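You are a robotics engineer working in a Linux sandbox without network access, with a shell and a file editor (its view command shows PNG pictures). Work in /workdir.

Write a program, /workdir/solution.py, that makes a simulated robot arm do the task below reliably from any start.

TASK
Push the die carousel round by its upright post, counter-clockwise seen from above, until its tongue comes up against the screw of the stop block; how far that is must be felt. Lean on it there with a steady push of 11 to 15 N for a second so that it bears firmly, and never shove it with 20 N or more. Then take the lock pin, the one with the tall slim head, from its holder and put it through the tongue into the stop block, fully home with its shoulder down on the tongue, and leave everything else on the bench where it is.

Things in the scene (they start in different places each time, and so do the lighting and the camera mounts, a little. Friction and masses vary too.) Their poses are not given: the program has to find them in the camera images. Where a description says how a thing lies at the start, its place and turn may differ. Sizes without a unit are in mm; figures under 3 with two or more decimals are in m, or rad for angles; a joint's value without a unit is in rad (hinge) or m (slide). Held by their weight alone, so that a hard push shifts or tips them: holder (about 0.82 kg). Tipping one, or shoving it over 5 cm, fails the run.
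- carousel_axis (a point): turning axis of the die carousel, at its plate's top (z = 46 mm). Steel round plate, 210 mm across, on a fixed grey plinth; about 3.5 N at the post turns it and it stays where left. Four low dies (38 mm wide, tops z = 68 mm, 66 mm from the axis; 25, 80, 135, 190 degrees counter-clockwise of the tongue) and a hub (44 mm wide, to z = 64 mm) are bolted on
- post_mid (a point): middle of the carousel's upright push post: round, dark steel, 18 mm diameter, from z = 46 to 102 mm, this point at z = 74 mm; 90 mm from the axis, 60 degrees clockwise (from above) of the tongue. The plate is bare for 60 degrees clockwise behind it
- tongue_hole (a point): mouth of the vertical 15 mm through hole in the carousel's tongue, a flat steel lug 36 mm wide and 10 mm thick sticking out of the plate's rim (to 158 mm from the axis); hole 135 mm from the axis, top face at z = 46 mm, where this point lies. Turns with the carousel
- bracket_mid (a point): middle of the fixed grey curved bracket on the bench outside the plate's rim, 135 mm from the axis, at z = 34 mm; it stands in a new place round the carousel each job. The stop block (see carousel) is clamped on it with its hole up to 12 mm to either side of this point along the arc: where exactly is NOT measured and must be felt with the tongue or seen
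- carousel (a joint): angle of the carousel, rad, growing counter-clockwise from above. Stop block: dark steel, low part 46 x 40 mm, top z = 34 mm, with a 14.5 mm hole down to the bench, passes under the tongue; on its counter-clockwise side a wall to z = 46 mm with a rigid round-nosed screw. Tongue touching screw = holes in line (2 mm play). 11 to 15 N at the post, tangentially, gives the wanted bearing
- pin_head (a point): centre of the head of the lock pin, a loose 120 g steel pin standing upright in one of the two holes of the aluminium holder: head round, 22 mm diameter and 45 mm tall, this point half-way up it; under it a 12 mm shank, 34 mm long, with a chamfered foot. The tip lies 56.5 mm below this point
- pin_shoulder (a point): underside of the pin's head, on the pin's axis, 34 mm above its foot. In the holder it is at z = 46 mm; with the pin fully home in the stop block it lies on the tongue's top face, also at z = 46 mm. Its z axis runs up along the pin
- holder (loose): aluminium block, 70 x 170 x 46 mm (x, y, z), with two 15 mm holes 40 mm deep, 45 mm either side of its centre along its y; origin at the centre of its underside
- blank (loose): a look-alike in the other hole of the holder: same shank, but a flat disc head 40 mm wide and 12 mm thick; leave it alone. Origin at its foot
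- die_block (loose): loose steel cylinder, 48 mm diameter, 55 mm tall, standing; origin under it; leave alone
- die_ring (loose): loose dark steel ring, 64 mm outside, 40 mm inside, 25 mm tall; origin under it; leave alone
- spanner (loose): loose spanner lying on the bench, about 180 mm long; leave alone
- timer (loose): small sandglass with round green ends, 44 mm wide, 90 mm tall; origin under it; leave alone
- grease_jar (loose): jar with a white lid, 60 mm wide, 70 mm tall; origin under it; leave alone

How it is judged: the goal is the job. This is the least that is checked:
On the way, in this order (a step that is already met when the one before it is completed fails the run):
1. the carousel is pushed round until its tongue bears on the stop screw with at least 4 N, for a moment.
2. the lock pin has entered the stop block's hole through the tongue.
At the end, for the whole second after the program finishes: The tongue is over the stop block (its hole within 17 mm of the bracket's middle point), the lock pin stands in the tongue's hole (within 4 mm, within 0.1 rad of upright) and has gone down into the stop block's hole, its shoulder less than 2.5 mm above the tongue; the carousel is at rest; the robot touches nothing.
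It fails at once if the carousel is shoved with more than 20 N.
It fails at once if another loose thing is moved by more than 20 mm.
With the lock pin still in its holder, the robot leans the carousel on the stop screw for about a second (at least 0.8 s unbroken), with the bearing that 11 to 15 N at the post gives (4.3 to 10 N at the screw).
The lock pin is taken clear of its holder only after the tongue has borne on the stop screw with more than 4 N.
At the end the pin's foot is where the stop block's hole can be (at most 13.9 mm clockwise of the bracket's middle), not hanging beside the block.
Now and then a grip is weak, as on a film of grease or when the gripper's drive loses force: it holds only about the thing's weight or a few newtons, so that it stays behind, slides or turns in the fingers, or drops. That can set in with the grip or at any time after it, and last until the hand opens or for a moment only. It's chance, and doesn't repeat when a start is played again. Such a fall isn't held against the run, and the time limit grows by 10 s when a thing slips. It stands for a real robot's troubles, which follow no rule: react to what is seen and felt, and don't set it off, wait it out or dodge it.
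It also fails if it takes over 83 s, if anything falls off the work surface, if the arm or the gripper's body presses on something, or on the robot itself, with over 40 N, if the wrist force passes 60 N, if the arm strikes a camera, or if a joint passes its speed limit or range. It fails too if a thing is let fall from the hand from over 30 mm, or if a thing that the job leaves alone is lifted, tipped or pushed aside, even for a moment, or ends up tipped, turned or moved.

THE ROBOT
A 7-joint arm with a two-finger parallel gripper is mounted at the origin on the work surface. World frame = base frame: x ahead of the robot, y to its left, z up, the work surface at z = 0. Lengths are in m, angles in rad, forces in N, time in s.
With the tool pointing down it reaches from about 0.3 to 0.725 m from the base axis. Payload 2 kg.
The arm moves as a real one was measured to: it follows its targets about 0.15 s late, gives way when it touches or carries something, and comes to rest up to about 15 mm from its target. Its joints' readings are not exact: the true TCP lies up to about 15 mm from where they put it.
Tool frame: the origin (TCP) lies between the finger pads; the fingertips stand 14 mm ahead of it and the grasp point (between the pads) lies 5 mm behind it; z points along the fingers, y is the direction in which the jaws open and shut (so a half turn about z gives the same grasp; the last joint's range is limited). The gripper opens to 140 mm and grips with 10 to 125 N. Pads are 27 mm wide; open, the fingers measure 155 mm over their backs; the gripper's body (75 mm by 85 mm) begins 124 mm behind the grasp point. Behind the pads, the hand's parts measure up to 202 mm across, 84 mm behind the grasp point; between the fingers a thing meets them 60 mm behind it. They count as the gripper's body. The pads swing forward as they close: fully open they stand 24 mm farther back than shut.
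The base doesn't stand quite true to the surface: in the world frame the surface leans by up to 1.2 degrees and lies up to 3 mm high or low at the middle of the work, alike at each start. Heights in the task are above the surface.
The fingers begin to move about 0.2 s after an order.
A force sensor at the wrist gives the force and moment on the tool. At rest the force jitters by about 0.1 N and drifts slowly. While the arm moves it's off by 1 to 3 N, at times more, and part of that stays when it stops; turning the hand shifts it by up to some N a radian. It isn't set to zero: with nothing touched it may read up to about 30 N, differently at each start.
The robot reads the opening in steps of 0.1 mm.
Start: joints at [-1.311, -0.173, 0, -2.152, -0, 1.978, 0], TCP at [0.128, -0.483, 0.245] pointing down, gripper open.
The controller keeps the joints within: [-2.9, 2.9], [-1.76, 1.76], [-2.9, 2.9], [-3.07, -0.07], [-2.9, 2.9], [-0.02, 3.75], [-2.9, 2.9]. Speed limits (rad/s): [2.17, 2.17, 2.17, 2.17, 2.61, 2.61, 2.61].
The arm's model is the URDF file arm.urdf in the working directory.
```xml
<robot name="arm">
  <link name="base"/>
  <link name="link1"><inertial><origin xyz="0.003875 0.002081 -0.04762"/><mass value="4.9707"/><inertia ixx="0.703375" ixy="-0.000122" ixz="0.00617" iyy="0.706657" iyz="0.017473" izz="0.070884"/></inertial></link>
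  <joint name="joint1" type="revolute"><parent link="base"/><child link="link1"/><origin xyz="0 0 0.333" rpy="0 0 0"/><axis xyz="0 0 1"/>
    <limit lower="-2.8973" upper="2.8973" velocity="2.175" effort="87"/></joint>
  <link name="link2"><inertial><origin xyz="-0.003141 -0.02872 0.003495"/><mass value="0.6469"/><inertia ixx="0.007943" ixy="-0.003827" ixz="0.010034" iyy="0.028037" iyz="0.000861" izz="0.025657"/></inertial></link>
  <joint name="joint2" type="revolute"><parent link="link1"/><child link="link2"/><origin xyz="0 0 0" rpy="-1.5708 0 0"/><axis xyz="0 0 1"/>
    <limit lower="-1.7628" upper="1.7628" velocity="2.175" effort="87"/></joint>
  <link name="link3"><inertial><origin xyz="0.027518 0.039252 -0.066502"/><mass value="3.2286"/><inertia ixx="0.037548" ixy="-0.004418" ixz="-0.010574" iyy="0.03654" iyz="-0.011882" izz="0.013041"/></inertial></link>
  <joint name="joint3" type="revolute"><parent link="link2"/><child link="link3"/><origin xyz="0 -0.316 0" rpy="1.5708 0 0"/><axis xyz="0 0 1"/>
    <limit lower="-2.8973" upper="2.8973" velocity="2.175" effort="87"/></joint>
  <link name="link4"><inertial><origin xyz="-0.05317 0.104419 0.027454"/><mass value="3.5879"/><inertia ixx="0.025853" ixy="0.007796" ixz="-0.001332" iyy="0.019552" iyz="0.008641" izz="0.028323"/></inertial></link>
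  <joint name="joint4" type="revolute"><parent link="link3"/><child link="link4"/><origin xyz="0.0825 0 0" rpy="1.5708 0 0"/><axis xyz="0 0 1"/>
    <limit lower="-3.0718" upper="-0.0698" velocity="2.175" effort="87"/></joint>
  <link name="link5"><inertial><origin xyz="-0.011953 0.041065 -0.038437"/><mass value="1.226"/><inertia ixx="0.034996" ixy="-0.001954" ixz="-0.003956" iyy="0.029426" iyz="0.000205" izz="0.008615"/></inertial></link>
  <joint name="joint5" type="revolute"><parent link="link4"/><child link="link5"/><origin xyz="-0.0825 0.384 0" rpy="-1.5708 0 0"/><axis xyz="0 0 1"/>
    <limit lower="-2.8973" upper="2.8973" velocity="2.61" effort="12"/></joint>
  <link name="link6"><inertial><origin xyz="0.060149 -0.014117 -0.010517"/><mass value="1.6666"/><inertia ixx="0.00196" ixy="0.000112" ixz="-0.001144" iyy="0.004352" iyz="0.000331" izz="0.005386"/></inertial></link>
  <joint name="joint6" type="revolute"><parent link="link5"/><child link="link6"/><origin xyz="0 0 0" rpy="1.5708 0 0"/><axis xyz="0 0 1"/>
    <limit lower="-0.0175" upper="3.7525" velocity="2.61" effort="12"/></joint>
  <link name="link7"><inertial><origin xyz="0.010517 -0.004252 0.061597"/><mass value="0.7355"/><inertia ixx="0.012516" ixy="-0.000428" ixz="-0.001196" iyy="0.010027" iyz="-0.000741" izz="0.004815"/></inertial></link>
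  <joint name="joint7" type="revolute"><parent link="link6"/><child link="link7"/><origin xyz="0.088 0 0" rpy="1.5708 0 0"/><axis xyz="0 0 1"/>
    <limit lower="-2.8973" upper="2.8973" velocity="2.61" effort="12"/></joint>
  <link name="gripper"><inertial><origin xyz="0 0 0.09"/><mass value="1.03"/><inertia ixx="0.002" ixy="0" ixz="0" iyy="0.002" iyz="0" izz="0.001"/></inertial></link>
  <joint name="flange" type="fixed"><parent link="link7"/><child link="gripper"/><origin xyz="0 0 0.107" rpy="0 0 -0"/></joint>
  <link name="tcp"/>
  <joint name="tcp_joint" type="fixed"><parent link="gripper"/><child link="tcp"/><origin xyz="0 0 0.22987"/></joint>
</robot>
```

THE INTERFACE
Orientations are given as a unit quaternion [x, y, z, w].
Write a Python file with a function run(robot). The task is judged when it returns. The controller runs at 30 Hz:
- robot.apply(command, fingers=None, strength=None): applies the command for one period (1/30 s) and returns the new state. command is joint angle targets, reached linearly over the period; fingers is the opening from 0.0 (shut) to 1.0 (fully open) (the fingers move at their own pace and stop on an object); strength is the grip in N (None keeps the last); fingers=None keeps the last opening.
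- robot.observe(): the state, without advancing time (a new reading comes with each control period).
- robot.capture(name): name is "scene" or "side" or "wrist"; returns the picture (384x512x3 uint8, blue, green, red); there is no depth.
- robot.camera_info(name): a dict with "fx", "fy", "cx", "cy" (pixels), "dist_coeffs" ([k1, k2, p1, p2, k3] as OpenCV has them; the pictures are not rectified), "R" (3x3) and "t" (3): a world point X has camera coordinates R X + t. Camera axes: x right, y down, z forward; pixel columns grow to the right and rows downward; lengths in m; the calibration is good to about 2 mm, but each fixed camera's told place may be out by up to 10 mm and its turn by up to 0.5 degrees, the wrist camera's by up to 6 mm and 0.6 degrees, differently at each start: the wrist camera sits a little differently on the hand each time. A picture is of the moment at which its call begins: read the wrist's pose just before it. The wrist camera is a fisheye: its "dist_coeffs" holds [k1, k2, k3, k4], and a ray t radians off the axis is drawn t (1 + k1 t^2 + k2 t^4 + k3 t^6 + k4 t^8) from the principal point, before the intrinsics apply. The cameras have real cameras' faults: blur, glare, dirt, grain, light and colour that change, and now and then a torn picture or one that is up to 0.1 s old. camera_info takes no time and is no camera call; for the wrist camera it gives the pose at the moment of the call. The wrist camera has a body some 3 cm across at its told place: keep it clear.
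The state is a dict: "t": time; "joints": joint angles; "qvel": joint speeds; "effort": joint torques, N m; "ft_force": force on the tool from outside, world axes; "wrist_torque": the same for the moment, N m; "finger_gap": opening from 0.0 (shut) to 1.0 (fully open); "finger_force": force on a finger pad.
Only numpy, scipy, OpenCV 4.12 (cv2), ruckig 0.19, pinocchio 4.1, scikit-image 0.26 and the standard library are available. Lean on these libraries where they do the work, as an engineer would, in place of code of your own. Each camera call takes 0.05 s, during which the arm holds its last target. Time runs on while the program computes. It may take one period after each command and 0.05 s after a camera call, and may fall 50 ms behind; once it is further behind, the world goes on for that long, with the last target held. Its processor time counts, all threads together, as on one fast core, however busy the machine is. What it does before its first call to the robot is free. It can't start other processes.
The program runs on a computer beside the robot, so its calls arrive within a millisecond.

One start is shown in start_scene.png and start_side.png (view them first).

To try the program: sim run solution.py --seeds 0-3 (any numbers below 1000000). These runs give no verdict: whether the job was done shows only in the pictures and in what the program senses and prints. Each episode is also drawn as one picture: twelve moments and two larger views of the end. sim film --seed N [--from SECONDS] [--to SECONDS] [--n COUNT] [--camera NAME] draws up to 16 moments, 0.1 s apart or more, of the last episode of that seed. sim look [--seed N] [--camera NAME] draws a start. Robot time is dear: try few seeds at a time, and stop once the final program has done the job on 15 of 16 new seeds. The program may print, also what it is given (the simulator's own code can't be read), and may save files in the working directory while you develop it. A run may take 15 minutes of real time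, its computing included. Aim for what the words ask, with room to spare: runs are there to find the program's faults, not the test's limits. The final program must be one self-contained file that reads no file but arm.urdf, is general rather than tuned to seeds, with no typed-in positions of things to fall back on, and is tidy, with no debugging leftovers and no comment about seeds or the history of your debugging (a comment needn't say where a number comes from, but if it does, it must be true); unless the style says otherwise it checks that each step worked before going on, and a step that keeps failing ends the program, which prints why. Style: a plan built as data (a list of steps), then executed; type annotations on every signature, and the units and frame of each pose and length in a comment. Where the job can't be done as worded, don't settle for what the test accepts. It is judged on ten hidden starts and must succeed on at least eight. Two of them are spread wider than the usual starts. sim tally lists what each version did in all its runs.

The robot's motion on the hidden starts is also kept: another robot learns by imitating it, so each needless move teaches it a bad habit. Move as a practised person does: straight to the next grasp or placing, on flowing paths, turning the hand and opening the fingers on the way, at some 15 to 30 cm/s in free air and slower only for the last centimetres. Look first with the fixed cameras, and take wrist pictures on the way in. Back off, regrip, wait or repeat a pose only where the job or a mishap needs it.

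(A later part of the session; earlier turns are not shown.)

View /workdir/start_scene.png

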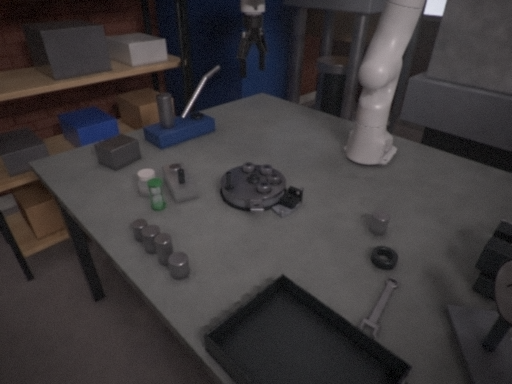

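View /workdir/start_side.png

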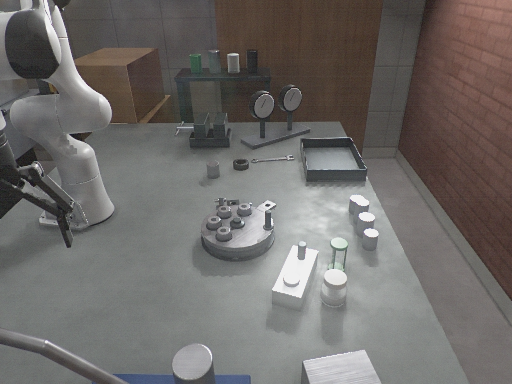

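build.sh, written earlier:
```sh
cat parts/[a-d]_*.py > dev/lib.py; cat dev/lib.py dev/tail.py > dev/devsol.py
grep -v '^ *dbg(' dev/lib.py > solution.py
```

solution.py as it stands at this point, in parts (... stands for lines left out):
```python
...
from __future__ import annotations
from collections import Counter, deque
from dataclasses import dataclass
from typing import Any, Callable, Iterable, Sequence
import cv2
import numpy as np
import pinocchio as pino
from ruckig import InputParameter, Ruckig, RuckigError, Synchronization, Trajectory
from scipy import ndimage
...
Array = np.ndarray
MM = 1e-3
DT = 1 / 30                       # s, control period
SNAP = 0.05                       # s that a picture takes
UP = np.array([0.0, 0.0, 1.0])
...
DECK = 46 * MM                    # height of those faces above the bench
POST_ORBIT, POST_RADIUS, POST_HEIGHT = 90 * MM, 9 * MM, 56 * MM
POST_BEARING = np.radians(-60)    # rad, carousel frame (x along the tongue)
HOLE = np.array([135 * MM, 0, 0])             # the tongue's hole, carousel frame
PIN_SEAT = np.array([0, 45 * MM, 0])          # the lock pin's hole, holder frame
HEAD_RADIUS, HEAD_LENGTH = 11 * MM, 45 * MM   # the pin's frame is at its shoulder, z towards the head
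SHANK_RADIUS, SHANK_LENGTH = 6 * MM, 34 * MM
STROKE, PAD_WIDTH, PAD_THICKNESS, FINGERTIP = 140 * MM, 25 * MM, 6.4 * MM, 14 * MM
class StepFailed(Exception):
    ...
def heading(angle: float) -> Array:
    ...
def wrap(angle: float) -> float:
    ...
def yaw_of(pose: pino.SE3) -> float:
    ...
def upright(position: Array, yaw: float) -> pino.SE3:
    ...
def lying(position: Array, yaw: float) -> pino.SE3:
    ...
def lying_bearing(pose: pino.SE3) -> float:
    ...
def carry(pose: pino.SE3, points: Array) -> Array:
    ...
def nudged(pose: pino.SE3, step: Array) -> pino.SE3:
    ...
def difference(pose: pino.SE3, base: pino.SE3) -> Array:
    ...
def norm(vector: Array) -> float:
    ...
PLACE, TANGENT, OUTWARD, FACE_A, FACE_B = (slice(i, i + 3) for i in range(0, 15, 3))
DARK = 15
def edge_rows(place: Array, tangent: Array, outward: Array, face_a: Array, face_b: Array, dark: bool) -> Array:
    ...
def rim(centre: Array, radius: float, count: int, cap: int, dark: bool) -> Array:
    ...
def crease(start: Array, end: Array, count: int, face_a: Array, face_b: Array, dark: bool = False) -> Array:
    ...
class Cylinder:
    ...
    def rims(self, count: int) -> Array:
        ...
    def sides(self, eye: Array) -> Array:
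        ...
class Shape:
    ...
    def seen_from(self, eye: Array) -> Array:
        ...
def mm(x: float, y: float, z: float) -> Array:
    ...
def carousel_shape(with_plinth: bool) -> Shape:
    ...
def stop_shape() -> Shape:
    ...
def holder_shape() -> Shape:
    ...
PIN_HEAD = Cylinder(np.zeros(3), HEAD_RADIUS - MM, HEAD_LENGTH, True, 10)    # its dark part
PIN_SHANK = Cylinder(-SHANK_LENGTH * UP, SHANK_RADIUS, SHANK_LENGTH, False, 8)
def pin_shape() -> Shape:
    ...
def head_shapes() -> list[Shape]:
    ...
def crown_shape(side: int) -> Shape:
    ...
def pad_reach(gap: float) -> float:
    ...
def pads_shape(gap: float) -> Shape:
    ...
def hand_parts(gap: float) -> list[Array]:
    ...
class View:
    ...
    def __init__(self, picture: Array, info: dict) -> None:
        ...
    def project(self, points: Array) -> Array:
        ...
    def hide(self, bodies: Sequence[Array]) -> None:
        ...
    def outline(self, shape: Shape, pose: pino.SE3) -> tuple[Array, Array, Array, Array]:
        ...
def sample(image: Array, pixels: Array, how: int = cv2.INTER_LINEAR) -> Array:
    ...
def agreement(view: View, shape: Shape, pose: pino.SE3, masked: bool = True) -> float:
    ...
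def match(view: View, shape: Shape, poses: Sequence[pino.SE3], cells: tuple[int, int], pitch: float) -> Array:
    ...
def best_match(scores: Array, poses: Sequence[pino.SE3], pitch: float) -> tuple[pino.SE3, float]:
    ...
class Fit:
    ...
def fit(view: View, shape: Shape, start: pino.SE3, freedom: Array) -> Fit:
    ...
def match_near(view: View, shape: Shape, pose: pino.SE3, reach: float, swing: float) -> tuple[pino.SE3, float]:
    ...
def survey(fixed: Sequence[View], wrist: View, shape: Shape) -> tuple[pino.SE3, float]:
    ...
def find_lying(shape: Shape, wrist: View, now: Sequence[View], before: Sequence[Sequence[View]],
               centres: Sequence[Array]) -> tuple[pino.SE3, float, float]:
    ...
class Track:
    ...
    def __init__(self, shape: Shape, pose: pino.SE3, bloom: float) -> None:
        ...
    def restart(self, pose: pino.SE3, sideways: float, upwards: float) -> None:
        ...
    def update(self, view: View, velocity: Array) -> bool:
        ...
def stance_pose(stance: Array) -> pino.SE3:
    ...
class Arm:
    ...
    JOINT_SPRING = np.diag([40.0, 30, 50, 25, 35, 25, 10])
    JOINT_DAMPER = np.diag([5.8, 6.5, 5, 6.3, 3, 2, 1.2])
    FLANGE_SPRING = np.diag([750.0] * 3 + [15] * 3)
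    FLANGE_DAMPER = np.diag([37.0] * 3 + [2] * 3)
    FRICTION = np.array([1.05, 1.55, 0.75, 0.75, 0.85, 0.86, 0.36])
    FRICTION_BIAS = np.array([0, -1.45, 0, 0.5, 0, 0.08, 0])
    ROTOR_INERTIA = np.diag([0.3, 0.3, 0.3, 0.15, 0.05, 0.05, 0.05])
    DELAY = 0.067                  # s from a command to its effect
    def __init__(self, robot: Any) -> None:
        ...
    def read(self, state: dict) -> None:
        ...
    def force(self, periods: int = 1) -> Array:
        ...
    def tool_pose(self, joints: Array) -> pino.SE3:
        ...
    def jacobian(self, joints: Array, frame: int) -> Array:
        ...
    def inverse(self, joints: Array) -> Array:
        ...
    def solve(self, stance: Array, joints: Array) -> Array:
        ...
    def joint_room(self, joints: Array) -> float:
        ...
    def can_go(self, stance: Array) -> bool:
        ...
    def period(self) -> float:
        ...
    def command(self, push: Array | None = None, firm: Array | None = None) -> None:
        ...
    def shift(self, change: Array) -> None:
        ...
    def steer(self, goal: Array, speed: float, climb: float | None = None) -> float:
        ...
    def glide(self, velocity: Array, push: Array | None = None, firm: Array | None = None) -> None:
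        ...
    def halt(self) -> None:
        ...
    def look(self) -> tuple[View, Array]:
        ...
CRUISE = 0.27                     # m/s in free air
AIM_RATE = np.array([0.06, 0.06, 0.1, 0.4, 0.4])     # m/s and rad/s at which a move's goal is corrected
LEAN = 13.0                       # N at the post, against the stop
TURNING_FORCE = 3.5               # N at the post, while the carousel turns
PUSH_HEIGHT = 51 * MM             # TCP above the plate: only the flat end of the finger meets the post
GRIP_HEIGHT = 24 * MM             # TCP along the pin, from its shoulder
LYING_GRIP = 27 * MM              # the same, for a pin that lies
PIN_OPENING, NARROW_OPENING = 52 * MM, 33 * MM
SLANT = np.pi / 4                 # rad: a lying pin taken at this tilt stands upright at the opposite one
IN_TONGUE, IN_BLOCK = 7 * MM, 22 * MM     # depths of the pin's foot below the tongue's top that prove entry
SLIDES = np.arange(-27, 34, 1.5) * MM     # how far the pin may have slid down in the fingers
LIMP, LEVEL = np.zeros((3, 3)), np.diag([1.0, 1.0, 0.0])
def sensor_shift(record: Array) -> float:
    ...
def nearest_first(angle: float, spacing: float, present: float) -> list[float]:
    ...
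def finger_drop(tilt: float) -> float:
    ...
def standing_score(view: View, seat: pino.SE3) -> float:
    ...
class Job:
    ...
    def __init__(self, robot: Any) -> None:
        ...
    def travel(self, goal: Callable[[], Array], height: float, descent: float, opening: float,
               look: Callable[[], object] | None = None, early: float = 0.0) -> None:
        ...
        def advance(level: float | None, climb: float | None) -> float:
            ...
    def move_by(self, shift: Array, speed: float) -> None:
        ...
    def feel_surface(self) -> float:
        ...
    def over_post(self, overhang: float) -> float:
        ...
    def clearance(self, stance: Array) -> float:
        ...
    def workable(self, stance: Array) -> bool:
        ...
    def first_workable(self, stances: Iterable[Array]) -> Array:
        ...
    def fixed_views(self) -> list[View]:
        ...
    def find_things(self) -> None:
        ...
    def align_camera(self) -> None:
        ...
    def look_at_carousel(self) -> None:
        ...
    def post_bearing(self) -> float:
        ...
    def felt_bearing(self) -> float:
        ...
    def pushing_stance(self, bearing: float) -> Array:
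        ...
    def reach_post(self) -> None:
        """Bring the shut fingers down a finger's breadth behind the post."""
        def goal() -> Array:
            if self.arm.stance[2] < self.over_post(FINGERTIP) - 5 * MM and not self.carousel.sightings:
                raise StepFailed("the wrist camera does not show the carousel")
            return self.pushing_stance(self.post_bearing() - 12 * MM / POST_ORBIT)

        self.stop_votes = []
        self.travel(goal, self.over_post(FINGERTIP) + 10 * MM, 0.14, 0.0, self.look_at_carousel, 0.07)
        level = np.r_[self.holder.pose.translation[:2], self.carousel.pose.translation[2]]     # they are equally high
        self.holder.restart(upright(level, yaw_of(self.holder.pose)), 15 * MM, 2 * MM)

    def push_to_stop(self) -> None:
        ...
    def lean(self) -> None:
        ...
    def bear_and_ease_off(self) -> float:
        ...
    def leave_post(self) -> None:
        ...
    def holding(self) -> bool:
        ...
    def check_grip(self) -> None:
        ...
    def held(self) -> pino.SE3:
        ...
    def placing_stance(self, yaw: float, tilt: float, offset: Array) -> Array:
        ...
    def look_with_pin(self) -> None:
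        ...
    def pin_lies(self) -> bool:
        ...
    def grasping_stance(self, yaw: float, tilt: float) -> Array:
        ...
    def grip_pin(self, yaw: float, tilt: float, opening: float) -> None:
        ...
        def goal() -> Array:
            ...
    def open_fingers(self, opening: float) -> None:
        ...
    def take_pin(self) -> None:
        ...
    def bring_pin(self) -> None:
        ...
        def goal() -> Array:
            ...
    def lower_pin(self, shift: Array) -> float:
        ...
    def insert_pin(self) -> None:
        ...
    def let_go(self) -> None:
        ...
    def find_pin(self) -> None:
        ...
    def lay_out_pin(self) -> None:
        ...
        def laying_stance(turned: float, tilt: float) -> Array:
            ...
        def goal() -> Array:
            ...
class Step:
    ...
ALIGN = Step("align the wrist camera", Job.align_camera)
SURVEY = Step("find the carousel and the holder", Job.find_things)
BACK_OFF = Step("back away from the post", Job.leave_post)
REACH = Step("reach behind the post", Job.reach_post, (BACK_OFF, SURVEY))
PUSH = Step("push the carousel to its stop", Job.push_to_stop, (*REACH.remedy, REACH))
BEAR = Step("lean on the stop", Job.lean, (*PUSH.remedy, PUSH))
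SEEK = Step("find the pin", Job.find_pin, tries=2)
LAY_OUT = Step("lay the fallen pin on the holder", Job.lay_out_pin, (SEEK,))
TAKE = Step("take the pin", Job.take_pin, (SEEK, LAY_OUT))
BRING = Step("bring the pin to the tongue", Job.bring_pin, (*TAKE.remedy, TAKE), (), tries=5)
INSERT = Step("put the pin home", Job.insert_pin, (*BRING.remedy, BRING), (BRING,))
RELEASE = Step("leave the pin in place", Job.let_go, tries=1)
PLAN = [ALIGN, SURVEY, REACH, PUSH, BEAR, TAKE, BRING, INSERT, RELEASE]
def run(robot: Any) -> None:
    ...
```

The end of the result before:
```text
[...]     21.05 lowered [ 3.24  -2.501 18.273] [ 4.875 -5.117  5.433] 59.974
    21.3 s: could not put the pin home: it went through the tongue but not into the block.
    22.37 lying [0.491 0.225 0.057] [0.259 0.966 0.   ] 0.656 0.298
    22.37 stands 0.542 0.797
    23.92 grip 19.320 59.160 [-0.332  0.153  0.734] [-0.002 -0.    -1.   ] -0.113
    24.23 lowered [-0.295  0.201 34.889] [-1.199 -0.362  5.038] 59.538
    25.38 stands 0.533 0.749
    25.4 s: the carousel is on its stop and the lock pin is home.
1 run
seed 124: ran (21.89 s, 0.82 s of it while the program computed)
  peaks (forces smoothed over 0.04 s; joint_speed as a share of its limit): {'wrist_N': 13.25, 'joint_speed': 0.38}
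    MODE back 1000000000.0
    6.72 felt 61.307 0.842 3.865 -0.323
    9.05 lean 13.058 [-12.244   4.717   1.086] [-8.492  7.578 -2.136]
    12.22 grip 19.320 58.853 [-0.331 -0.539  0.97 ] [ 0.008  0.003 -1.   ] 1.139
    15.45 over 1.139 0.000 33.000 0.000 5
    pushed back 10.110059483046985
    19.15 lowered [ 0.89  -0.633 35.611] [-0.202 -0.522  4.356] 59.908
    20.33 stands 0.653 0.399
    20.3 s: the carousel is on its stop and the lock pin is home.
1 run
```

```bash
cd /workdir; sed -e 's/^for sd in .*/for sd in (30,31):/; s/in(27,28)/in(30,31)/' dev/h3.py > dev/h4.py; python3 dev/h4.py; sed -i 's/15 \* MM, 2 \* MM)/15 * MM, 2.5 * MM)/' parts/d_job.py; sh dev/build.sh; sed -n '/-- the arm/,$p' solution.py | head -420
```

```bash
cd /workdir; sed -n '/-- the arm/,$p' solution.py | tail -n +421; awk 'length>120{print FILENAME":"NR}' solution.py
```

```text
 30 |  13.5 0.55 other 0.39 at0 0.10 |  13.5 0.52 other 0.39 at0 0.11 |  12.0 0.43 other 0.34 at0 0.19 
 31 |  15.0 0.75 other 0.43 at0 0.10 |  15.0 0.75 other 0.43 at0 0.11 |  12.0 0.64 other 0.41 at0 0.24 
# ---------------------------------------------------------------- the arm

# A stance is [x, y, z, yaw, tilt]: the TCP's place (m, world), the bearing of the tool's x axis (rad,
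# world) and the hand's tilt from pointing down, about the line in which the jaws open (rad).

def stance_pose(stance: Array) -> pino.SE3:
    """World pose of the tool in a stance."""
    rotation = pino.rpy.rpyToMatrix(np.pi, stance[4], stance[3])
    return pino.SE3(rotation, stance[:3].copy())


class Arm:
    """Leads the springy, sticky arm along a smooth reference, one control period at a time."""

    # The servo's stiffness and damping by joint and at the flange, and the joints' friction; SI units.
    JOINT_SPRING = np.diag([40.0, 30, 50, 25, 35, 25, 10])
    JOINT_DAMPER = np.diag([5.8, 6.5, 5, 6.3, 3, 2, 1.2])
    FLANGE_SPRING = np.diag([750.0] * 3 + [15] * 3)
    FLANGE_DAMPER = np.diag([37.0] * 3 + [2] * 3)
    FRICTION = np.array([1.05, 1.55, 0.75, 0.75, 0.85, 0.86, 0.36])
    FRICTION_BIAS = np.array([0, -1.45, 0, 0.5, 0, 0.08, 0])
    ROTOR_INERTIA = np.diag([0.3, 0.3, 0.3, 0.15, 0.05, 0.05, 0.05])
    DELAY = 0.067                  # s from a command to its effect

    def __init__(self, robot: Any) -> None:
        self.robot = robot
        self.model = pino.buildModelFromUrdf("arm.urdf")
        self.data = self.model.createData()
        self.tcp, self.flange = self.model.getFrameId("tcp"), self.model.getFrameId("gripper")
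        self.planner = Ruckig(5)
        self.forces: deque[Array] = deque(maxlen=30)
        self.read(robot.observe())
        self.joints = np.array(self.state["joints"])           # rad, of the reference
        self.stance = np.r_[self.tool.translation, yaw_of(self.tool), 0.0]
        self.velocity, self.acceleration, self.drift = np.zeros((3, 5))
        self.history = deque([(self.time, np.r_[self.joints, np.zeros(7)])], maxlen=6)
        self.trim = np.zeros(3)                                # N, world: takes out the lasting error
        self.rubbing = np.zeros(7)                             # N m
        self.pause = 0.0                                       # s the next command will be held for a picture
        self.opening, self.strength = STROKE, 60.0             # m, N
        self.mount = pino.SE3.Identity()                       # tool frame: told to true wrist camera

    def read(self, state: dict) -> None:
        self.state, self.time = state, state["t"]
        self.gap = state["finger_gap"] * STROKE                # m
        self.tool = self.tool_pose(np.asarray(state["joints"]))
        self.forces.append(np.asarray(state["ft_force"]))

    def force(self, periods: int = 1) -> Array:
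        """The wrist sensor's reading (N, world, not zeroed), averaged over the last periods."""
        return np.mean(list(self.forces)[-periods:], 0)

    def tool_pose(self, joints: Array) -> pino.SE3:
        pino.framesForwardKinematics(self.model, self.data, joints)
        return self.data.oMf[self.tcp].copy()

    def jacobian(self, joints: Array, frame: int) -> Array:
        return pino.computeFrameJacobian(self.model, self.data, joints, frame, pino.LOCAL_WORLD_ALIGNED)

    def inverse(self, joints: Array) -> Array:
        """Maps small moves of the tool (world axes) to joint moves, sparing the third joint."""
        jacobian = self.jacobian(joints, self.tcp)
        eased = jacobian.T * np.array([1, 1, 0.05, 1, 1, 1, 1])[:, None]
        return eased @ np.linalg.inv(jacobian @ eased + 1e-5 * np.eye(6))

    def solve(self, stance: Array, joints: Array) -> Array:
        """Joint angles (rad) for a stance, from nearby ones."""
        for _ in range(3):
            joints = joints + self.inverse(joints) @ difference(stance_pose(stance), self.tool_pose(joints))
        return joints

    def joint_room(self, joints: Array) -> float:
        """Least angle (rad) by which a joint is inside its range."""
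        return float(np.minimum(joints - self.model.lowerPositionLimit, self.model.upperPositionLimit - joints).min())

    def can_go(self, stance: Array) -> bool:
        """Whether the straight way to a stance keeps well off the joints' limits and singular postures."""
        joints = self.joints
        for between in np.linspace(self.stance, stance, 21)[1:]:
            joints, last = self.solve(between, joints), joints
            if self.joint_room(joints) < 0.12 or np.abs(joints - last).max() > 0.25 or joints[3] > -0.9:
                return False
        return True

    def period(self) -> float:
        """Time (s) that the next command has to cover: more than one period after a picture."""
        return float(np.clip(self.time + DT - self.history[-1][0], DT, 0.09))

    def command(self, push: Array | None = None, firm: Array | None = None) -> None:
        """Follow the reference for a period.

        `push` (N, world) is added at the tool. `firm` (3x3, world) projects onto the directions in
        which position errors are corrected; in the others the arm is left to give way.
        """
        joints = self.solve(self.stance, self.joints)
        if self.joint_room(joints) < 0.04:
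            self.stance, self.velocity = self.stance - self.velocity * self.period(), np.zeros(5)
            raise StepFailed("a joint would leave its range")
        self.joints = joints
        tcp, flange, inverse = self.jacobian(joints, self.tcp), self.jacobian(joints, self.flange), self.inverse(joints)
        spread = np.c_[inverse[:, :3], inverse[:, 5], inverse[:, 3:] @ heading(self.stance[3] + np.pi / 2)]
        speeds, speedup = spread @ (self.velocity + self.drift), spread @ self.acceleration
        self.drift = np.zeros(5)
        self.history.append((self.time + DT, np.r_[joints, speeds]))
        times, past = zip(*self.history)
        due = np.array([np.interp(self.time - self.DELAY, times, column) for column in np.transpose(past)])
        heeded = np.eye(7) if firm is None else np.eye(7) - inverse[:, :3] @ (np.eye(3) - firm) @ tcp[:3]
        error, slowness = heeded @ (due[:7] - self.state["joints"]), heeded @ (due[7:] - self.state["qvel"])
        self.trim = np.clip(self.trim + 2500 * DT * np.clip(tcp[:3] @ error, -MM, MM), -3, 3)
        urge = speeds + 0.05 * speedup + 6 * error
        self.rubbing += 0.6 * (0.9 * self.FRICTION * np.tanh(urge / 0.008) - self.rubbing)
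        torque = ((self.JOINT_DAMPER + flange.T @ self.FLANGE_DAMPER @ flange) @ speeds
                  + (pino.crba(self.model, self.data, joints) + self.ROTOR_INERTIA) @ speedup
                  + self.rubbing + self.FRICTION_BIAS + tcp[:3].T @ (self.trim + (0 if push is None else push)))
        lead = np.linalg.solve(self.JOINT_SPRING + flange.T @ self.FLANGE_SPRING @ flange, torque)
        target = joints + lead + 0.25 * error + 0.03 * slowness + speeds * self.pause / 2
        self.pause = 0.0
        self.read(self.robot.apply(target, self.opening / STROKE, self.strength))

    def shift(self, change: Array) -> None:
        """Move the reference bodily by a small change of stance during the coming period."""
        self.stance, self.drift = self.stance + change, change / self.period()

    def steer(self, goal: Array, speed: float, climb: float | None = None) -> float:
        """Advance a period towards a stance at up to `speed` m/s; gives the time (s) still to go.

        With `climb` (m/s) the height goes at that pace of its own instead of in step with the rest.
        """
        order, path = InputParameter(5), Trajectory(5)
        now = np.array([self.stance - goal, self.velocity, self.acceleration])
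        order.current_position, order.current_velocity, order.current_acceleration = now * (np.abs(now) > 1e-9)
        order.target_position = np.zeros(5)
        order.max_velocity = [speed, speed, climb or speed, 1.1, 0.6]
        order.max_acceleration, order.max_jerk = [0.8, 0.8, 0.8, 3, 2], [5, 5, 5, 20, 12]
        order.per_dof_synchronization = [Synchronization.No if i == 2 and climb else Synchronization.Time
                                         for i in range(5)]
        try:
            self.planner.calculate(order, path)
        except RuckigError:                                    # the axes cannot be kept in step from here
            order.per_dof_synchronization = [Synchronization.No] * 5
            self.planner.calculate(order, path)
        period = self.period()
        offset, self.velocity, self.acceleration = map(np.array, path.at_time(min(period, path.duration)))
        self.stance = goal + offset
        self.command()
        return max(path.duration - period, 0.0)

    def glide(self, velocity: Array, push: Array | None = None, firm: Array | None = None) -> None:
        """Advance a period at the given rates of the stance (m/s, rad/s; missing ones are zero)."""
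        self.velocity, self.acceleration = np.pad(velocity, (0, 5 - len(velocity))), np.zeros(5)
        self.stance = self.stance + self.velocity * self.period()
        self.command(push, firm)

    def halt(self) -> None:
        """Brake, and take the reference back to the hand if something holds it up."""
        while norm(self.velocity) > 0.01:
            self.glide(self.velocity * 0.7)
        rest = np.r_[self.tool.translation, self.stance[3:]]
        stuck = norm(self.state["qvel"]) < 0.05 and norm(rest - self.stance) > 4 * MM
        while stuck and self.steer(rest, 0.15):
            pass

    def look(self) -> tuple[View, Array]:
        """A wrist picture, and the TCP's velocity (m/s, world) when it was taken."""
        self.read(self.robot.observe())
        info = self.robot.camera_info("wrist")
        view = View(self.robot.capture("wrist"), info)
        view.pose = self.tool * self.mount * self.tool.inverse() * view.pose
        view.hide([carry(self.tool, body) for body in hand_parts(self.gap)])
        self.time = self.robot.observe()["t"]
        return view, self.jacobian(self.joints, self.tcp)[:3] @ self.state["qvel"]


# ---------------------------------------------------------------- the job

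CRUISE = 0.27                     # m/s in free air
AIM_RATE = np.array([0.06, 0.06, 0.1, 0.4, 0.4])     # m/s and rad/s at which a move's goal is corrected
LEAN = 13.0                       # N at the post, against the stop
TURNING_FORCE = 3.5               # N at the post, while the carousel turns
PUSH_HEIGHT = 51 * MM             # TCP above the plate: only the flat end of the finger meets the post
GRIP_HEIGHT = 24 * MM             # TCP along the pin, from its shoulder
LYING_GRIP = 27 * MM              # the same, for a pin that lies
PIN_OPENING, NARROW_OPENING = 52 * MM, 33 * MM
SLANT = np.pi / 4                 # rad: a lying pin taken at this tilt stands upright at the opposite one
IN_TONGUE, IN_BLOCK = 7 * MM, 22 * MM     # depths of the pin's foot below the tongue's top that prove entry
SLIDES = np.arange(-27, 34, 1.5) * MM     # how far the pin may have slid down in the fingers
LIMP, LEVEL = np.zeros((3, 3)), np.diag([1.0, 1.0, 0.0])


def sensor_shift(record: Array) -> float:
    """How much (N) turning the hand has added to the push that the wrist sensor reads.

    `record` has rows of time (s), arc gone (m) and push read (N). The carousel's friction, drag and inertia
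    are the same all the way round, so what grows with the arc is the sensor's doing.
    """
    time, gone, load = record.T
    free = (gone > 6 * MM) & (gone < gone[-1] - 4 * MM)
    if not free.any():
        return 0.0
    speed = ndimage.uniform_filter1d(np.gradient(gone, time), 5)
    terms = np.c_[gone / POST_ORBIT, np.ones_like(time), speed, np.gradient(speed, time)]
    usual, spread = np.array([0, TURNING_FORCE, 12, 3]), np.array([1.2, 0.8, 4, 1.5])
    design, rest = terms[free] * spread, load[free] - terms[free] @ usual
    return float(np.linalg.solve(design.T @ design + np.eye(4), design.T @ rest)[0] * spread[0] * terms[-1, 0])


def nearest_first(angle: float, spacing: float, present: float) -> list[float]:
    """`angle` plus multiples of `spacing`, up to most of a turn from `present`, nearest to it first (rad)."""
    angles = angle + spacing * np.arange(-30, 31)
    return sorted(angles[np.abs(angles - present) < 5], key=lambda turned: abs(turned - present))


def finger_drop(tilt: float) -> float:
    """How far (m) the lowest corner of the fingers is below the TCP at a tilt (rad)."""
    return PAD_WIDTH / 2 * np.sin(tilt) + FINGERTIP * np.cos(tilt)


def standing_score(view: View, seat: pino.SE3) -> float:
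    """How well a wrist picture shows the pin standing in the hole at `seat` (world); at most 1."""
    poses = [seat * upright(rise * UP, 0) for rise in (0, 20 * MM)]
    return float(max(match(view, shape, poses, (3, 3), MM).max() for shape in head_shapes()))


class Job:
    """What is known of the bench, and the steps that act on it."""

    carousel: Track
    holder: Track
    seats: list[tuple[Track, Array]]   # holes the pin may stand in: m, in each thing's frame
    pin_site: Track                    # what the pin is to be taken from,
    pin_offset: Array                  # and where its shoulder is in that thing's frame, m
    gripped: pino.SE3                  # the pin in the tool frame, as it was gripped
    slide_scores: list[Array]          # for each picture since, how well each of SLIDES fits it
    unloaded: Array                    # N, world: the wrist sensor's reading off the post

    def __init__(self, robot: Any) -> None:
        self.shapes = {"far carousel": carousel_shape(True), "carousel": carousel_shape(False),
                       "holder": holder_shape(), "stop": stop_shape(), "pin": pin_shape(),
                       "near arc": crown_shape(1), "far arc": crown_shape(-1)}
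        self.robot, self.arm = robot, Arm(robot)
        self.stop_votes: list[float] = []      # rad, world: the post's bearing at the stop, as seen
        self.bench_views: list[list[View]] = []    # from the fixed cameras, while the pin is in its holder

    # ---- moving

    def travel(self, goal: Callable[[], Array], height: float, descent: float, opening: float,
               look: Callable[[], object] | None = None, early: float = 0.0) -> None:
        """Rise to `height` (m, world), cross over and come down at `descent` m/s, in one rounded move.

        `goal` gives the stance as best known so far; `look` is called on the way to improve it. The
        fingers go to `opening` (m) once they are clear. The move hands over `early` s before its end.
        """
        arm = self.arm
        start, tare, last_look = arm.stance.copy(), arm.force(3), 0.0
        aim, aim_rate = goal(), np.zeros(5)        # follows the goal smoothly as the pictures move it
        way = np.abs(aim - start)[:2] + MM
        speed = CRUISE * way.max() / norm(way)     # m/s along the longer axis

        def advance(level: float | None, climb: float | None) -> float:
            nonlocal aim, aim_rate, last_look
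            aim_rate = aim_rate + 0.4 * (np.clip(6 * (goal() - aim), -AIM_RATE, AIM_RATE) - aim_rate)
            aim = aim + aim_rate * arm.period()
            arm.shift(aim_rate * arm.period() * (1, 1, level is None, 1, 1))
            looking = look is not None and arm.time - last_look > 0.15 and norm((aim - arm.stance)[:2]) < 0.2
            arm.pause = SNAP * looking
            remaining = arm.steer(np.r_[aim[:2], level or aim[2], aim[3:]], speed, climb)
            if norm(arm.force(2) - arm.force(30)) > 8 and norm(arm.force(2) - tare) > 8:
                raise StepFailed("the hand met something on its way")
            if looking:
                look()
                last_look = arm.time
            return remaining

        while arm.stance[2] < height - 35 * MM:
            arm.steer(np.r_[start[:2], height, start[3:]], CRUISE, CRUISE)
            tare = arm.force(3)
        while advance(height, CRUISE if start[2] < height else None) > 0.35 or arm.stance[2] < height - 20 * MM:
            if arm.stance[2] > height - 25 * MM:
                arm.opening = opening
        arm.opening = opening
        while advance(None, descent) > early:
            pass

    def move_by(self, shift: Array, speed: float) -> None:
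        """Move straight by `shift` (m, world) at up to `speed` m/s."""
        goal = self.arm.stance + np.r_[shift, 0, 0]
        while self.arm.steer(goal, speed):
            pass

    def feel_surface(self) -> float:
        """Lower the hand until the fingers touch; gives the TCP's height there (m, world)."""
        arm, tare = self.arm, self.arm.force(3)
        for _ in range(round(1.6 / DT)):
            arm.glide(-0.018 * UP, firm=LEVEL)
            if (arm.force(2) - tare)[2] > 3:
                return float(arm.tool.translation[2])
        raise StepFailed("there is nothing under the fingers")

    def over_post(self, overhang: float) -> float:
        """TCP height (m, world) at which something hanging `overhang` m below it clears the post."""
        return self.carousel.pose.translation[2] + POST_HEIGHT + overhang + 28 * MM

    def clearance(self, stance: Array) -> float:
        """Distance (m) by which the hand's body and camera clear the bench, the carousel and the holder."""
        hand = [mm(x, y, z) for half_x, half_y, z in ((18, 45, -55), (18, 100, -85), (20, 100, -110), (42, 60, -135),
                                                      (42, 42, -170))
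                for x in (-half_x, half_x) for y in np.linspace(-half_y, half_y, 9)]
        hand += [mm(-100, y, -200) for y in (-60, -20, 20, 60)]
        points = carry(stance_pose(stance), np.array(hand))
        carousel, holder = self.carousel.pose, self.holder.pose
        drums = [(carousel.act(-DECK * UP), 1.0), (carousel.translation, 110 * MM), (carousel.act(HOLE), 55 * MM),
                 (carousel.act(22 * MM * UP), 85 * MM),
                 (carousel.act(POST_ORBIT * heading(POST_BEARING) + POST_HEIGHT * UP), 15 * MM)]
        drums += [(holder.act(mm(0, y, 12)), 48 * MM) for y in (-55, 0, 55)]     # top's middle (world), radius
        return min(np.maximum(np.linalg.norm((points - top)[:, :2], axis=1) - radius, points[:, 2] - top[2]).min()
                   for top, radius in drums)

    def workable(self, stance: Array) -> bool:
        """Whether a stance is clear of things and can be reached, also from above."""
        above = np.r_[stance[:2], self.over_post(GRIP_HEIGHT + SHANK_LENGTH), stance[3:]]
        return self.clearance(stance) > 15 * MM and self.arm.can_go(stance) and self.arm.can_go(above)

    def first_workable(self, stances: Iterable[Array]) -> Array:
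        for stance in filter(self.workable, stances):
            return stance
        raise StepFailed("the arm cannot get the hand there")

    # ---- finding things

    def fixed_views(self) -> list[View]:
        """Pictures from the two fixed cameras, without the hand."""
        views = [View(self.robot.capture(name), self.robot.camera_info(name)) for name in ("side", "scene")]
        for view in views:
            view.hide([carry(self.arm.tool, body) for body in hand_parts(self.arm.gap)])
        self.arm.read(self.robot.observe())
        return views

    def find_things(self) -> None:
        """Locate the carousel and the holder roughly, from afar."""
        wrist, fixed = self.arm.look()[0], self.fixed_views()
        self.bench_views = [fixed]
        carousel, carousel_score = survey(fixed, wrist, self.shapes["far carousel"])
        holder, holder_score = survey(fixed, wrist, self.shapes["holder"])
        if min(carousel_score, holder_score) < 0.2:
            raise StepFailed("the cameras do not show them both")
        self.carousel = Track(self.shapes["carousel"], carousel, bloom=0.012)
        self.holder = Track(self.shapes["holder"], holder, bloom=0.04)
        self.seats = [(self.holder, PIN_SEAT), (self.carousel, HOLE)]
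        self.pin_site, self.pin_offset = self.seats[0]

    def align_camera(self) -> None:
        """Find how the wrist camera sits on the hand from where it sees the open fingers."""
        arm, pitch = self.arm, 1.5 * MM
        info = self.robot.camera_info("wrist")
        view = View(np.median([self.robot.capture("wrist") for _ in range(3)], 0), info)
        pads = pads_shape(arm.gap)
        start, _ = best_match(match(view, pads, [arm.tool], (8, 8), pitch), [arm.tool], pitch)
        found = fit(view, pads, start, np.diag([4 * MM, 4 * MM, 4 * MM, 0, 0, 0.006]))
        if found.support < 0.6:
            raise StepFailed("it does not show the fingertips")
        arm.mount = found.pose.inverse() * arm.tool

    # ---- the carousel

    def look_at_carousel(self) -> None:
        """Refine the carousel's pose and note where its stop block seems to be."""
        view, velocity = self.arm.look()
        if self.carousel.update(view, velocity):
            seen = self.carousel.sightings[-1][0]
            turns = np.radians(np.arange(16, 200, 1.0))
            scores = [agreement(view, self.shapes["stop"], seen * upright(np.zeros(3), turn)) for turn in turns]
            if max(scores) > 0.4:
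                self.stop_votes.append(yaw_of(seen) + POST_BEARING + turns[np.argmax(scores)])

    def post_bearing(self) -> float:
        """Bearing (rad, world) of the post from the axis, as seen."""
        return wrap(yaw_of(self.carousel.pose)) + POST_BEARING

    def felt_bearing(self) -> float:
        """Bearing (rad, world) of a post that touches the pushing finger."""
        x, y, _ = self.arm.tool.translation - self.carousel.pose.act(PUSH_HEIGHT * UP)
        bearing = np.arctan2(y, x) + np.arctan((POST_RADIUS + PAD_THICKNESS) / POST_ORBIT)
        return self.arm.stance[3] + wrap(bearing - self.arm.stance[3])

    def pushing_stance(self, bearing: float) -> Array:
        """The stance in which a shut finger's back touches the post when that is at `bearing` (rad, world)."""
        pose = self.carousel.pose
        angle = bearing - yaw_of(pose)
        place = POST_ORBIT * heading(angle) - (POST_RADIUS + PAD_THICKNESS) * heading(angle + np.pi / 2)
        return np.r_[pose.act(place + PUSH_HEIGHT * UP), bearing, 0]

    def reach_post(self) -> None:
        """Bring the shut fingers down a finger's breadth behind the post."""
        def goal() -> Array:
            if self.arm.stance[2] < self.over_post(FINGERTIP) - 5 * MM and not self.carousel.sightings:
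                raise StepFailed("the wrist camera does not show the carousel")
            return self.pushing_stance(self.post_bearing() - 12 * MM / POST_ORBIT)

        self.stop_votes = []
        self.travel(goal, self.over_post(FINGERTIP) + 10 * MM, 0.14, 0.0, self.look_at_carousel, 0.07)
        level = np.r_[self.holder.pose.translation[:2], self.carousel.pose.translation[2]]     # they are equally high
        self.holder.restart(upright(level, yaw_of(self.holder.pose)), 15 * MM, 2.5 * MM)

    def push_to_stop(self) -> None:
        """Push the post round, slowing down near the stop block, until the resistance rises."""
        arm, tare, start = self.arm, self.arm.force(3), self.post_bearing()
        ahead = np.array([(vote - start) % (2 * np.pi) for vote in self.stop_votes[-5:]])
        seen = len(ahead) >= 2 and np.median(np.abs(ahead - np.median(ahead))) < 0.04
        expected = start + (np.median(ahead) if seen else 0.0)     # rad, world; unseen, it may come at once
        speed, loads, record = 0.0, [], []                         # m/s along the arc; N on the post, world
        astray = arm.stance - self.pushing_stance(arm.stance[3])
        while True:
            bearing = self.felt_bearing()
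            forward = heading(bearing + np.pi / 2)
            gone, left = (bearing - start) * POST_ORBIT, (expected - bearing) * POST_ORBIT    # m of arc
            if gone < -6 * MM and len(loads) < 10:
                tare = arm.force(len(loads) + 3)
            loads.append(tare - arm.force())
            record.append((arm.time, gone, loads[-1] @ forward))
            turning = gone > 20 * MM
```

```text
            resistance = np.median([row[2] for row in record[-20:-6] if row[1] > 3 * MM] or [5.0]) if turning else 5.0
            if np.mean(loads[-2:], 0) @ forward > resistance + (3.0 if turning and left < 8 * MM else 5.5):
                break
            if norm(loads[-1]) > 15:
                raise StepFailed("the finger caught on something")
            if bearing - start > 3.6 or (gone > 40 * MM and max(row[2] for row in record) < 1.5):
                raise StepFailed("the finger missed the post")
            wanted = np.clip(3.0 * (left - 12 * MM), 0.022, 0.1 if gone > 3 * MM else 0.04)
            speed += np.clip(wanted - speed, -0.25 * DT, 0.2 * DT)
            astray *= 0.8
            goal = self.pushing_stance(arm.stance[3] + speed * arm.period() / POST_ORBIT) + astray
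            push = TURNING_FORCE * np.clip(gone / (3 * MM) + 1, 0, 1) * forward
            arm.glide((goal - arm.stance) / arm.period(), push, np.eye(3) - np.outer(forward, forward))
        self.unloaded = tare - sensor_shift(np.array(record)) * forward

    def lean(self) -> None:
        """Lean on the stop; once more, with the sensor's zero put right, if the force proves to have been off."""
        for _ in range(2):
            borne = self.bear_and_ease_off()
            if abs(borne - LEAN) < 1.7:
                return
        raise StepFailed(f"the push was {borne:.1f} N")

    def bear_and_ease_off(self) -> float:
        """Push steadily for over a second; gives that push (N), measured against the free reading after it."""
        arm, start = self.arm, self.felt_bearing()
        forward = heading(start + np.pi / 2)
        push, steady, deadline = TURNING_FORCE * forward, 0, arm.time + 6
        while steady * DT < 1.2:
            shortfall = LEAN * forward - (self.unloaded - arm.force(2))
            along = shortfall @ forward
            push = push + DT * (4.5 * min(along, 4.0) * forward + shortfall - along * forward)
            steady = steady + 1 if abs(along) < 1.2 else 0
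            if (self.felt_bearing() - start) * POST_ORBIT > 14 * MM:
                raise StepFailed("the carousel gave way, so that was not the stop")
            if arm.time > deadline or norm(push) > 28:
                raise StepFailed("the push would not settle")
            arm.glide(np.zeros(3), push, LIMP)
            if steady == 15:
                self.bench_views[1:] = [self.fixed_views()]
        loaded, turn = arm.force(25), self.felt_bearing() - self.post_bearing()
        self.carousel.restart(self.carousel.pose * upright(np.zeros(3), turn), 8 * MM, 3 * MM)
        self.move_by(arm.tool.translation - 7 * MM * forward - arm.stance[:3], 0.05)
        for _ in range(4):
            arm.command()
        self.unloaded = arm.force(4)
        borne = (self.unloaded - loaded) @ forward
        return float(borne)

    def leave_post(self) -> None:
        """After a mishap at the post: back away from it and rise clear."""
        if self.arm.stance[2] < self.over_post(FINGERTIP):
            self.move_by(-5 * MM * heading(self.arm.stance[3] + np.pi / 2), 0.05)
            self.move_by((self.over_post(FINGERTIP) + 30 * MM - self.arm.stance[2]) * UP, 0.2)

    # ---- the pin

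    def holding(self) -> bool:
        return abs(self.arm.gap - 2 * HEAD_RADIUS) < 6 * MM and self.arm.opening == 0

    def check_grip(self) -> None:
        if not self.holding():
            raise StepFailed("it slipped out of the fingers")

    def held(self) -> pino.SE3:
        """The pin in the tool frame, allowing for a slide that is plain to see."""
        if len(self.slide_scores) < 3:
            return self.gripped
        scores = np.mean(self.slide_scores[-5:], 0)
        slide, best = SLIDES[scores.argmax()], scores.max()
        rival, unmoved = scores[np.abs(SLIDES - slide) > 9 * MM].max(), scores[np.abs(SLIDES) < 2 * MM].max()
        plain = best > max(0.55, rival + 0.15, unmoved + 0.1)
        return self.gripped * upright(-slide * UP, 0) if plain else self.gripped

    def placing_stance(self, yaw: float, tilt: float, offset: Array) -> Array:
        """The stance (`yaw`, `tilt` in rad) that has the pin's foot `offset` (m, world) from the hole's mouth."""
        stance = np.r_[0, 0, 0, yaw, tilt]
        foot = stance_pose(stance).act(self.held().act(-SHANK_LENGTH * UP))
        return np.r_[self.carousel.pose.act(HOLE) + offset - foot, yaw, tilt]

    def look_with_pin(self) -> None:
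        """Refine the carousel's pose and see whether a pin gripped from above has slid in the fingers."""
        view, velocity = self.arm.look()
        if not self.pin_lies():
            poses = [self.arm.tool * self.gripped * upright(-slide * UP, 0) for slide in SLIDES]
            self.slide_scores.append(np.abs([[agreement(view, self.shapes[arc], pose, masked=False) for pose in poses]
                                             for arc in ("near arc", "far arc")]).mean(0))
        view.hide([carry(self.arm.tool * self.held(), part.rims(8)[:, PLACE]) for part in (PIN_HEAD, PIN_SHANK)])
        self.carousel.update(view, velocity)

    def pin_lies(self) -> bool:
        return self.pin_site not in (self.holder, self.carousel)

    def grasping_stance(self, yaw: float, tilt: float) -> Array:
        """The stance (`yaw`, `tilt` in rad) with the pads by a standing pin's head, or over a lying one's."""
        pose = self.pin_site.pose
        if not self.pin_lies():
            return np.r_[pose.act(self.pin_offset + GRIP_HEIGHT * UP), yaw, tilt]
        return np.r_[pose.act(LYING_GRIP * UP) + (finger_drop(tilt) + 9 * MM - HEAD_RADIUS) * UP, yaw, tilt]

    def grip_pin(self, yaw: float, tilt: float, opening: float) -> None:
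        """Go to the pin with the fingers `opening` m apart and grip its head (`yaw`, `tilt` in rad)."""
        arm, site = self.arm, self.pin_site

        def goal() -> Array:
            stance = self.grasping_stance(yaw, tilt)
            if norm((arm.stance - stance)[:3]) < 55 * MM and arm.velocity[2] < -0.02 and not site.sightings:
                raise StepFailed("the wrist camera does not show it")
            return stance

        descent = 0.07 if self.pin_lies() else 0.12
        self.travel(goal, self.over_post(FINGERTIP), descent, opening, lambda: site.update(*arm.look()), 0.12)
        stance = goal()
        if self.pin_lies():
            # The picture fixes the line of sight to the pin; the surface felt under it, how far along that it is.
            level = self.feel_surface() - finger_drop(tilt) + HEAD_RADIUS + FINGERTIP - pad_reach(opening)
            sight = site.pose.translation - site.sightings[-1][2]
            site.pose = nudged(site.pose, np.r_[sight * (level - site.pose.translation[2]) / sight[2], 0, 0, 0])
            site.pose = lying(site.pose.translation, lying_bearing(site.pose))
            stance = np.r_[arm.tool.translation + 2 * MM * UP, yaw, tilt]
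        arm.opening, deadline = 0.0, arm.time + 0.9
        while arm.time < deadline and not (self.holding() and arm.state["finger_force"] > 20):
            arm.steer(stance, 0.05)
        # The jaws centre the pin and turn it into their plane.
        seen = arm.tool.inverse() * site.pose
        middle, axis = seen.act(self.pin_offset + GRIP_HEIGHT * UP), seen.rotation[:, 2]
        centred = pino.SE3(pino.rpy.rpyToMatrix(0, np.arctan2(axis[0], axis[2]), 0), middle * (1, 0, 1))
        self.gripped, self.slide_scores = centred * upright(-GRIP_HEIGHT * UP, 0), []
        if not self.holding():
            raise StepFailed("the fingers did not close on its head")

    def open_fingers(self, opening: float) -> None:
        """Stop pressing and open to `opening` m; returns once the pads are off the pin."""
        arm = self.arm
        arm.opening, rest, deadline = opening, np.r_[arm.tool.translation, arm.stance[3:]], arm.time + 1
        while arm.gap < 2 * HEAD_RADIUS + 6 * MM and arm.time < deadline:
            arm.steer(rest, 0.05)

    def take_pin(self) -> None:
        """Grip the pin: from above if it stands, or else aslant."""
        yaw = self.arm.stance[3]
        if not self.pin_lies():
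            self.grip_pin(yaw, 0.0, PIN_OPENING)
            return
        stance = self.first_workable([self.grasping_stance(turned, SLANT)
                                      for turned in nearest_first(lying_bearing(self.pin_site.pose), 2 * np.pi, yaw)])
        self.grip_pin(stance[3], SLANT, PIN_OPENING)

    def bring_pin(self) -> None:
        """Carry the pin over the post and bring it down, upright, to just above the tongue's hole."""
        arm = self.arm
        if self.pin_site is self.carousel:         # gripped where it had dropped in: it only needs pressing home
            self.pin_site = self.holder
            for _ in range(3):
                self.look_with_pin()
            return
        yaw, tilt = arm.stance[3], 0.0
        axis = self.gripped.rotation[:, 2]
        if abs(axis[0]) > 0.2:
            tilt = np.arctan2(-axis[0], -axis[2])
            yaw = self.first_workable([self.placing_stance(turned, tilt, -SHANK_LENGTH * UP)
                                       for turned in nearest_first(yaw, 0.25, yaw)])[3]

        def goal() -> Array:
            self.check_grip()
            return self.placing_stance(yaw, tilt, 9 * MM * UP)

        self.travel(goal, self.over_post(GRIP_HEIGHT + SHANK_LENGTH), 0.13, 0.0, self.look_with_pin, 0.12)
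        if not self.carousel.sightings:
            raise StepFailed("the wrist camera does not show the tongue")
        if difference(self.carousel.pose, self.carousel.guess)[5] < -0.15:
            raise StepFailed("the carousel has been knocked off its stop")

    def lower_pin(self, shift: Array) -> float:
        """Lower the pin `shift` (m, world) off the seen hole until it stops; gives its foot's depth (m).

        Once it touches, the hand yields sideways, so that the pin finds the hole without turning the carousel.
        If it stops on the block under the tongue, it is made to push the tongue back against the screw.
        """
        arm, foot = self.arm, self.held().act(-SHANK_LENGTH * UP)
        mouth, (_, onward, plumb) = self.carousel.pose.act(HOLE) + shift, self.carousel.pose.rotation.T
        tare, touched = arm.force(3), False
        stalled, stall_depth = 0.0, 0.0            # s for which the pin has borne on something; m where it began to
        for period in range(round(8 / DT)):
            self.check_grip()
            depth, load = (mouth - arm.tool.act(foot))[2], arm.force(2) - tare
            if period < 6 and depth < -4 * MM and norm(load) < 1.5:
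                tare = arm.force(period + 3)
            touched = touched or norm(load) > 1.8 or depth > 3 * MM
            if load[2] > 1.8 or (stalled and depth < stall_depth + 2 * MM):
                stalled += DT
            else:
                stalled, stall_depth = 0.0, depth
            if depth > SHANK_LENGTH + 9 * MM and not stalled:
                raise StepFailed("its shoulder met nothing")
            on_block = IN_TONGUE < depth < IN_BLOCK
            if stalled > (3.0 if on_block else 0.6) or (load[2] > 4 and depth > SHANK_LENGTH - 6 * MM):
                break
            if touched:
                side = LEVEL @ (load + (8 * onward if on_block and stalled > 0.3 else 0))
                side *= 3 * MM * max(0, 1 - 0.8 / (norm(side) + 1e-9))
            else:
                side = 5 * LEVEL @ (mouth - arm.tool.rotation @ foot - arm.stance[:3])
            speed = 0.045 if 5 * MM < depth < 22 * MM and not stalled else 0.025
            speed *= np.clip(1 - load[2] / (7.0 if depth > IN_BLOCK else 3.5), 0, 1)
            arm.glide(side - speed * plumb, firm=LIMP if touched else LEVEL)
        return float(depth)

    def insert_pin(self) -> None:
        """Put the pin in until its shoulder bears; if it lands beside the hole, try round about."""
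        arm = self.arm
        shifts = [np.zeros(3)] + [radius * heading(arm.stance[3] + np.radians(angle)) for radius, angles in (
            (4 * MM, (0, 180, 120, 60, 300, 240)), (8 * MM, (180, 0, 30, 330, 210, 150))) for angle in angles]
        for shift, following in zip(shifts, shifts[1:] + shifts[:1]):
            depth = self.lower_pin(shift)
            if depth > IN_BLOCK:
                return
            if depth > IN_TONGUE:
                self.open_fingers(PIN_OPENING)     # the holes are in line by now, so a jammed pin can drop
                raise StepFailed("it went through the tongue but not into the block")
            self.move_by(arm.tool.translation + 6 * MM * UP - arm.stance[:3], 0.08)
            self.look_with_pin()
            self.move_by(LEVEL @ (self.placing_stance(*arm.stance[3:], following) - arm.stance)[:3], 0.05)
        raise StepFailed("it would not enter the tongue's hole")

    def let_go(self) -> None:
        """Open, draw the hand up, and see that the pin stands in the tongue."""
        self.open_fingers(PIN_OPENING)
        self.move_by(70 * MM * UP, 0.2)
        seat = self.carousel.pose * upright(HOLE, 0)
        if not any(standing_score(self.arm.look()[0], seat) > 0.53 for _ in range(3)):
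            raise StepFailed("the pin is not seen standing in the tongue")

    def find_pin(self) -> None:
        """After a mishap: rise clear with open fingers and see where the pin has got to."""
        arm = self.arm
        self.open_fingers(max(arm.opening, NARROW_OPENING))
        self.move_by(max(self.over_post(FINGERTIP) - arm.stance[2], 0) * UP, 0.2)
        for _ in range(4):
            deck = np.mean([site.pose.translation[2] for site in (self.carousel, self.holder)])
            centres = [np.r_[arm.stance[:2], deck + HEAD_RADIUS - drop] for drop in (DECK, 0)]
            view, velocity = arm.look()
            pose, new, shown = find_lying(self.shapes["pin"], view, self.fixed_views(), self.bench_views, centres)
            for site, offset in self.seats:
                near = norm(LEVEL @ (site.pose.act(offset) - arm.tool.translation)) < 0.15
                elsewhere = new > 0.7 and norm(site.pose.act(offset) - pose.translation) > 70 * MM
                if (near and not elsewhere and site.update(view, velocity)
                        and standing_score(view, site.pose * upright(offset, 0)) > max(0.53, shown)):
                    self.pin_site, self.pin_offset = site, offset
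                    return
            self.pin_site, self.pin_offset = Track(self.shapes["pin"], pose, bloom=0.04), np.zeros(3)
            if shown > 0.3 and new > 0.35 and shown + new > 0.9 and self.pin_site.update(*arm.look()):
                self.seats = [(self.carousel, HOLE)]
                return
            lookout = np.r_[(pose.translation + 70 * MM * heading(arm.stance[3]))[:2], self.over_post(40 * MM),
                            arm.stance[3], 0]
            if not arm.can_go(lookout):
                break
            self.travel(lookout.copy, lookout[2], CRUISE, PIN_OPENING)
        raise StepFailed("it is not clearly seen within reach")

    def lay_out_pin(self) -> None:
        """Pluck a fallen pin from above and lay it on the holder, where there is room to take it aslant."""
        if not self.pin_lies():
            return
        arm = self.arm
        yaws = nearest_first(lying_bearing(self.pin_site.pose), np.pi, arm.stance[3])
        yaw = self.first_workable(self.grasping_stance(turned, 0.0) for turned in yaws)[3]
        self.grip_pin(yaw, 0.0, NARROW_OPENING)
        to_head = 0.0 if self.gripped.rotation[0, 2] > 0 else np.pi                # rad, from the tool's x

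        def laying_stance(turned: float, tilt: float) -> Array:
            head = stance_pose(np.r_[0, 0, 0, turned, 0]).act(self.gripped.act(HEAD_LENGTH / 2 * UP))
            return np.r_[self.holder.pose.act(PIN_SEAT + (HEAD_RADIUS + 12 * MM) * UP) - head, turned, tilt]

        def goal() -> Array:
            self.check_grip()
            return laying_stance(yaw, 0.0)

        # The slanted hand leans over the head: sideways to the arm's reach, towards the bench's known middle.
        x, y, _ = self.holder.pose.translation
        bearing = np.arctan2(y, x) - np.copysign(1.8, y)
        yaw = self.first_workable(laying_stance(turned, 0.0)
                                  for turned in nearest_first(bearing - to_head, 2 * np.pi, bearing))[3]
        self.travel(goal, self.over_post(FINGERTIP), 0.07, 0.0, lambda: self.holder.update(*arm.look()))
        self.feel_surface()
        self.open_fingers(PIN_OPENING)
        laid = arm.tool * self.gripped
        self.pin_site.restart(lying(laid.translation, lying_bearing(laid)), 8 * MM, 2 * MM)
        if to_head:
            turned = np.r_[arm.stance[:2], self.over_post(FINGERTIP), bearing, 0]
            self.travel(turned.copy, turned[2], CRUISE, PIN_OPENING, early=0.2)


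@dataclass(frozen=True)
class Step:
    """A step of the plan. When it fails, the arm halts, does the `remedy` and tries the step again."""
    name: str
    action: Callable[[Job], None]
    remedy: tuple[Step, ...] = ()
    remedy_holding: tuple[Step, ...] | None = None     # instead, if the pin is still in the hand
    tries: int = 3


ALIGN = Step("align the wrist camera", Job.align_camera)
SURVEY = Step("find the carousel and the holder", Job.find_things)
BACK_OFF = Step("back away from the post", Job.leave_post)
REACH = Step("reach behind the post", Job.reach_post, (BACK_OFF, SURVEY))
PUSH = Step("push the carousel to its stop", Job.push_to_stop, (*REACH.remedy, REACH))
BEAR = Step("lean on the stop", Job.lean, (*PUSH.remedy, PUSH))
SEEK = Step("find the pin", Job.find_pin, tries=2)
LAY_OUT = Step("lay the fallen pin on the holder", Job.lay_out_pin, (SEEK,))
TAKE = Step("take the pin", Job.take_pin, (SEEK, LAY_OUT))
BRING = Step("bring the pin to the tongue", Job.bring_pin, (*TAKE.remedy, TAKE), (), tries=5)
INSERT = Step("put the pin home", Job.insert_pin, (*BRING.remedy, BRING), (BRING,))
RELEASE = Step("leave the pin in place", Job.let_go, tries=1)

PLAN = [ALIGN, SURVEY, REACH, PUSH, BEAR, TAKE, BRING, INSERT, RELEASE]


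def run(robot: Any) -> None:
    """Carry out the plan."""
    job, pending, failures = Job(robot), deque(PLAN), Counter()
    while pending:
        step = pending.popleft()
        try:
            step.action(job)
        except StepFailed as reason:
            print(f"{job.arm.time:.1f} s: could not {step.name}: {reason}.")
            job.arm.halt()
            failures[step.name] += 1
            if failures[step.name] >= step.tries:
                print("No tries are left for this step: giving up.")
                return
            remedy = step.remedy_holding if job.holding() and step.remedy_holding is not None else step.remedy
            pending.extendleft(reversed((*remedy, step)))
    print(f"{job.arm.time:.1f} s: the carousel is on its stop and the lock pin is home.")
```

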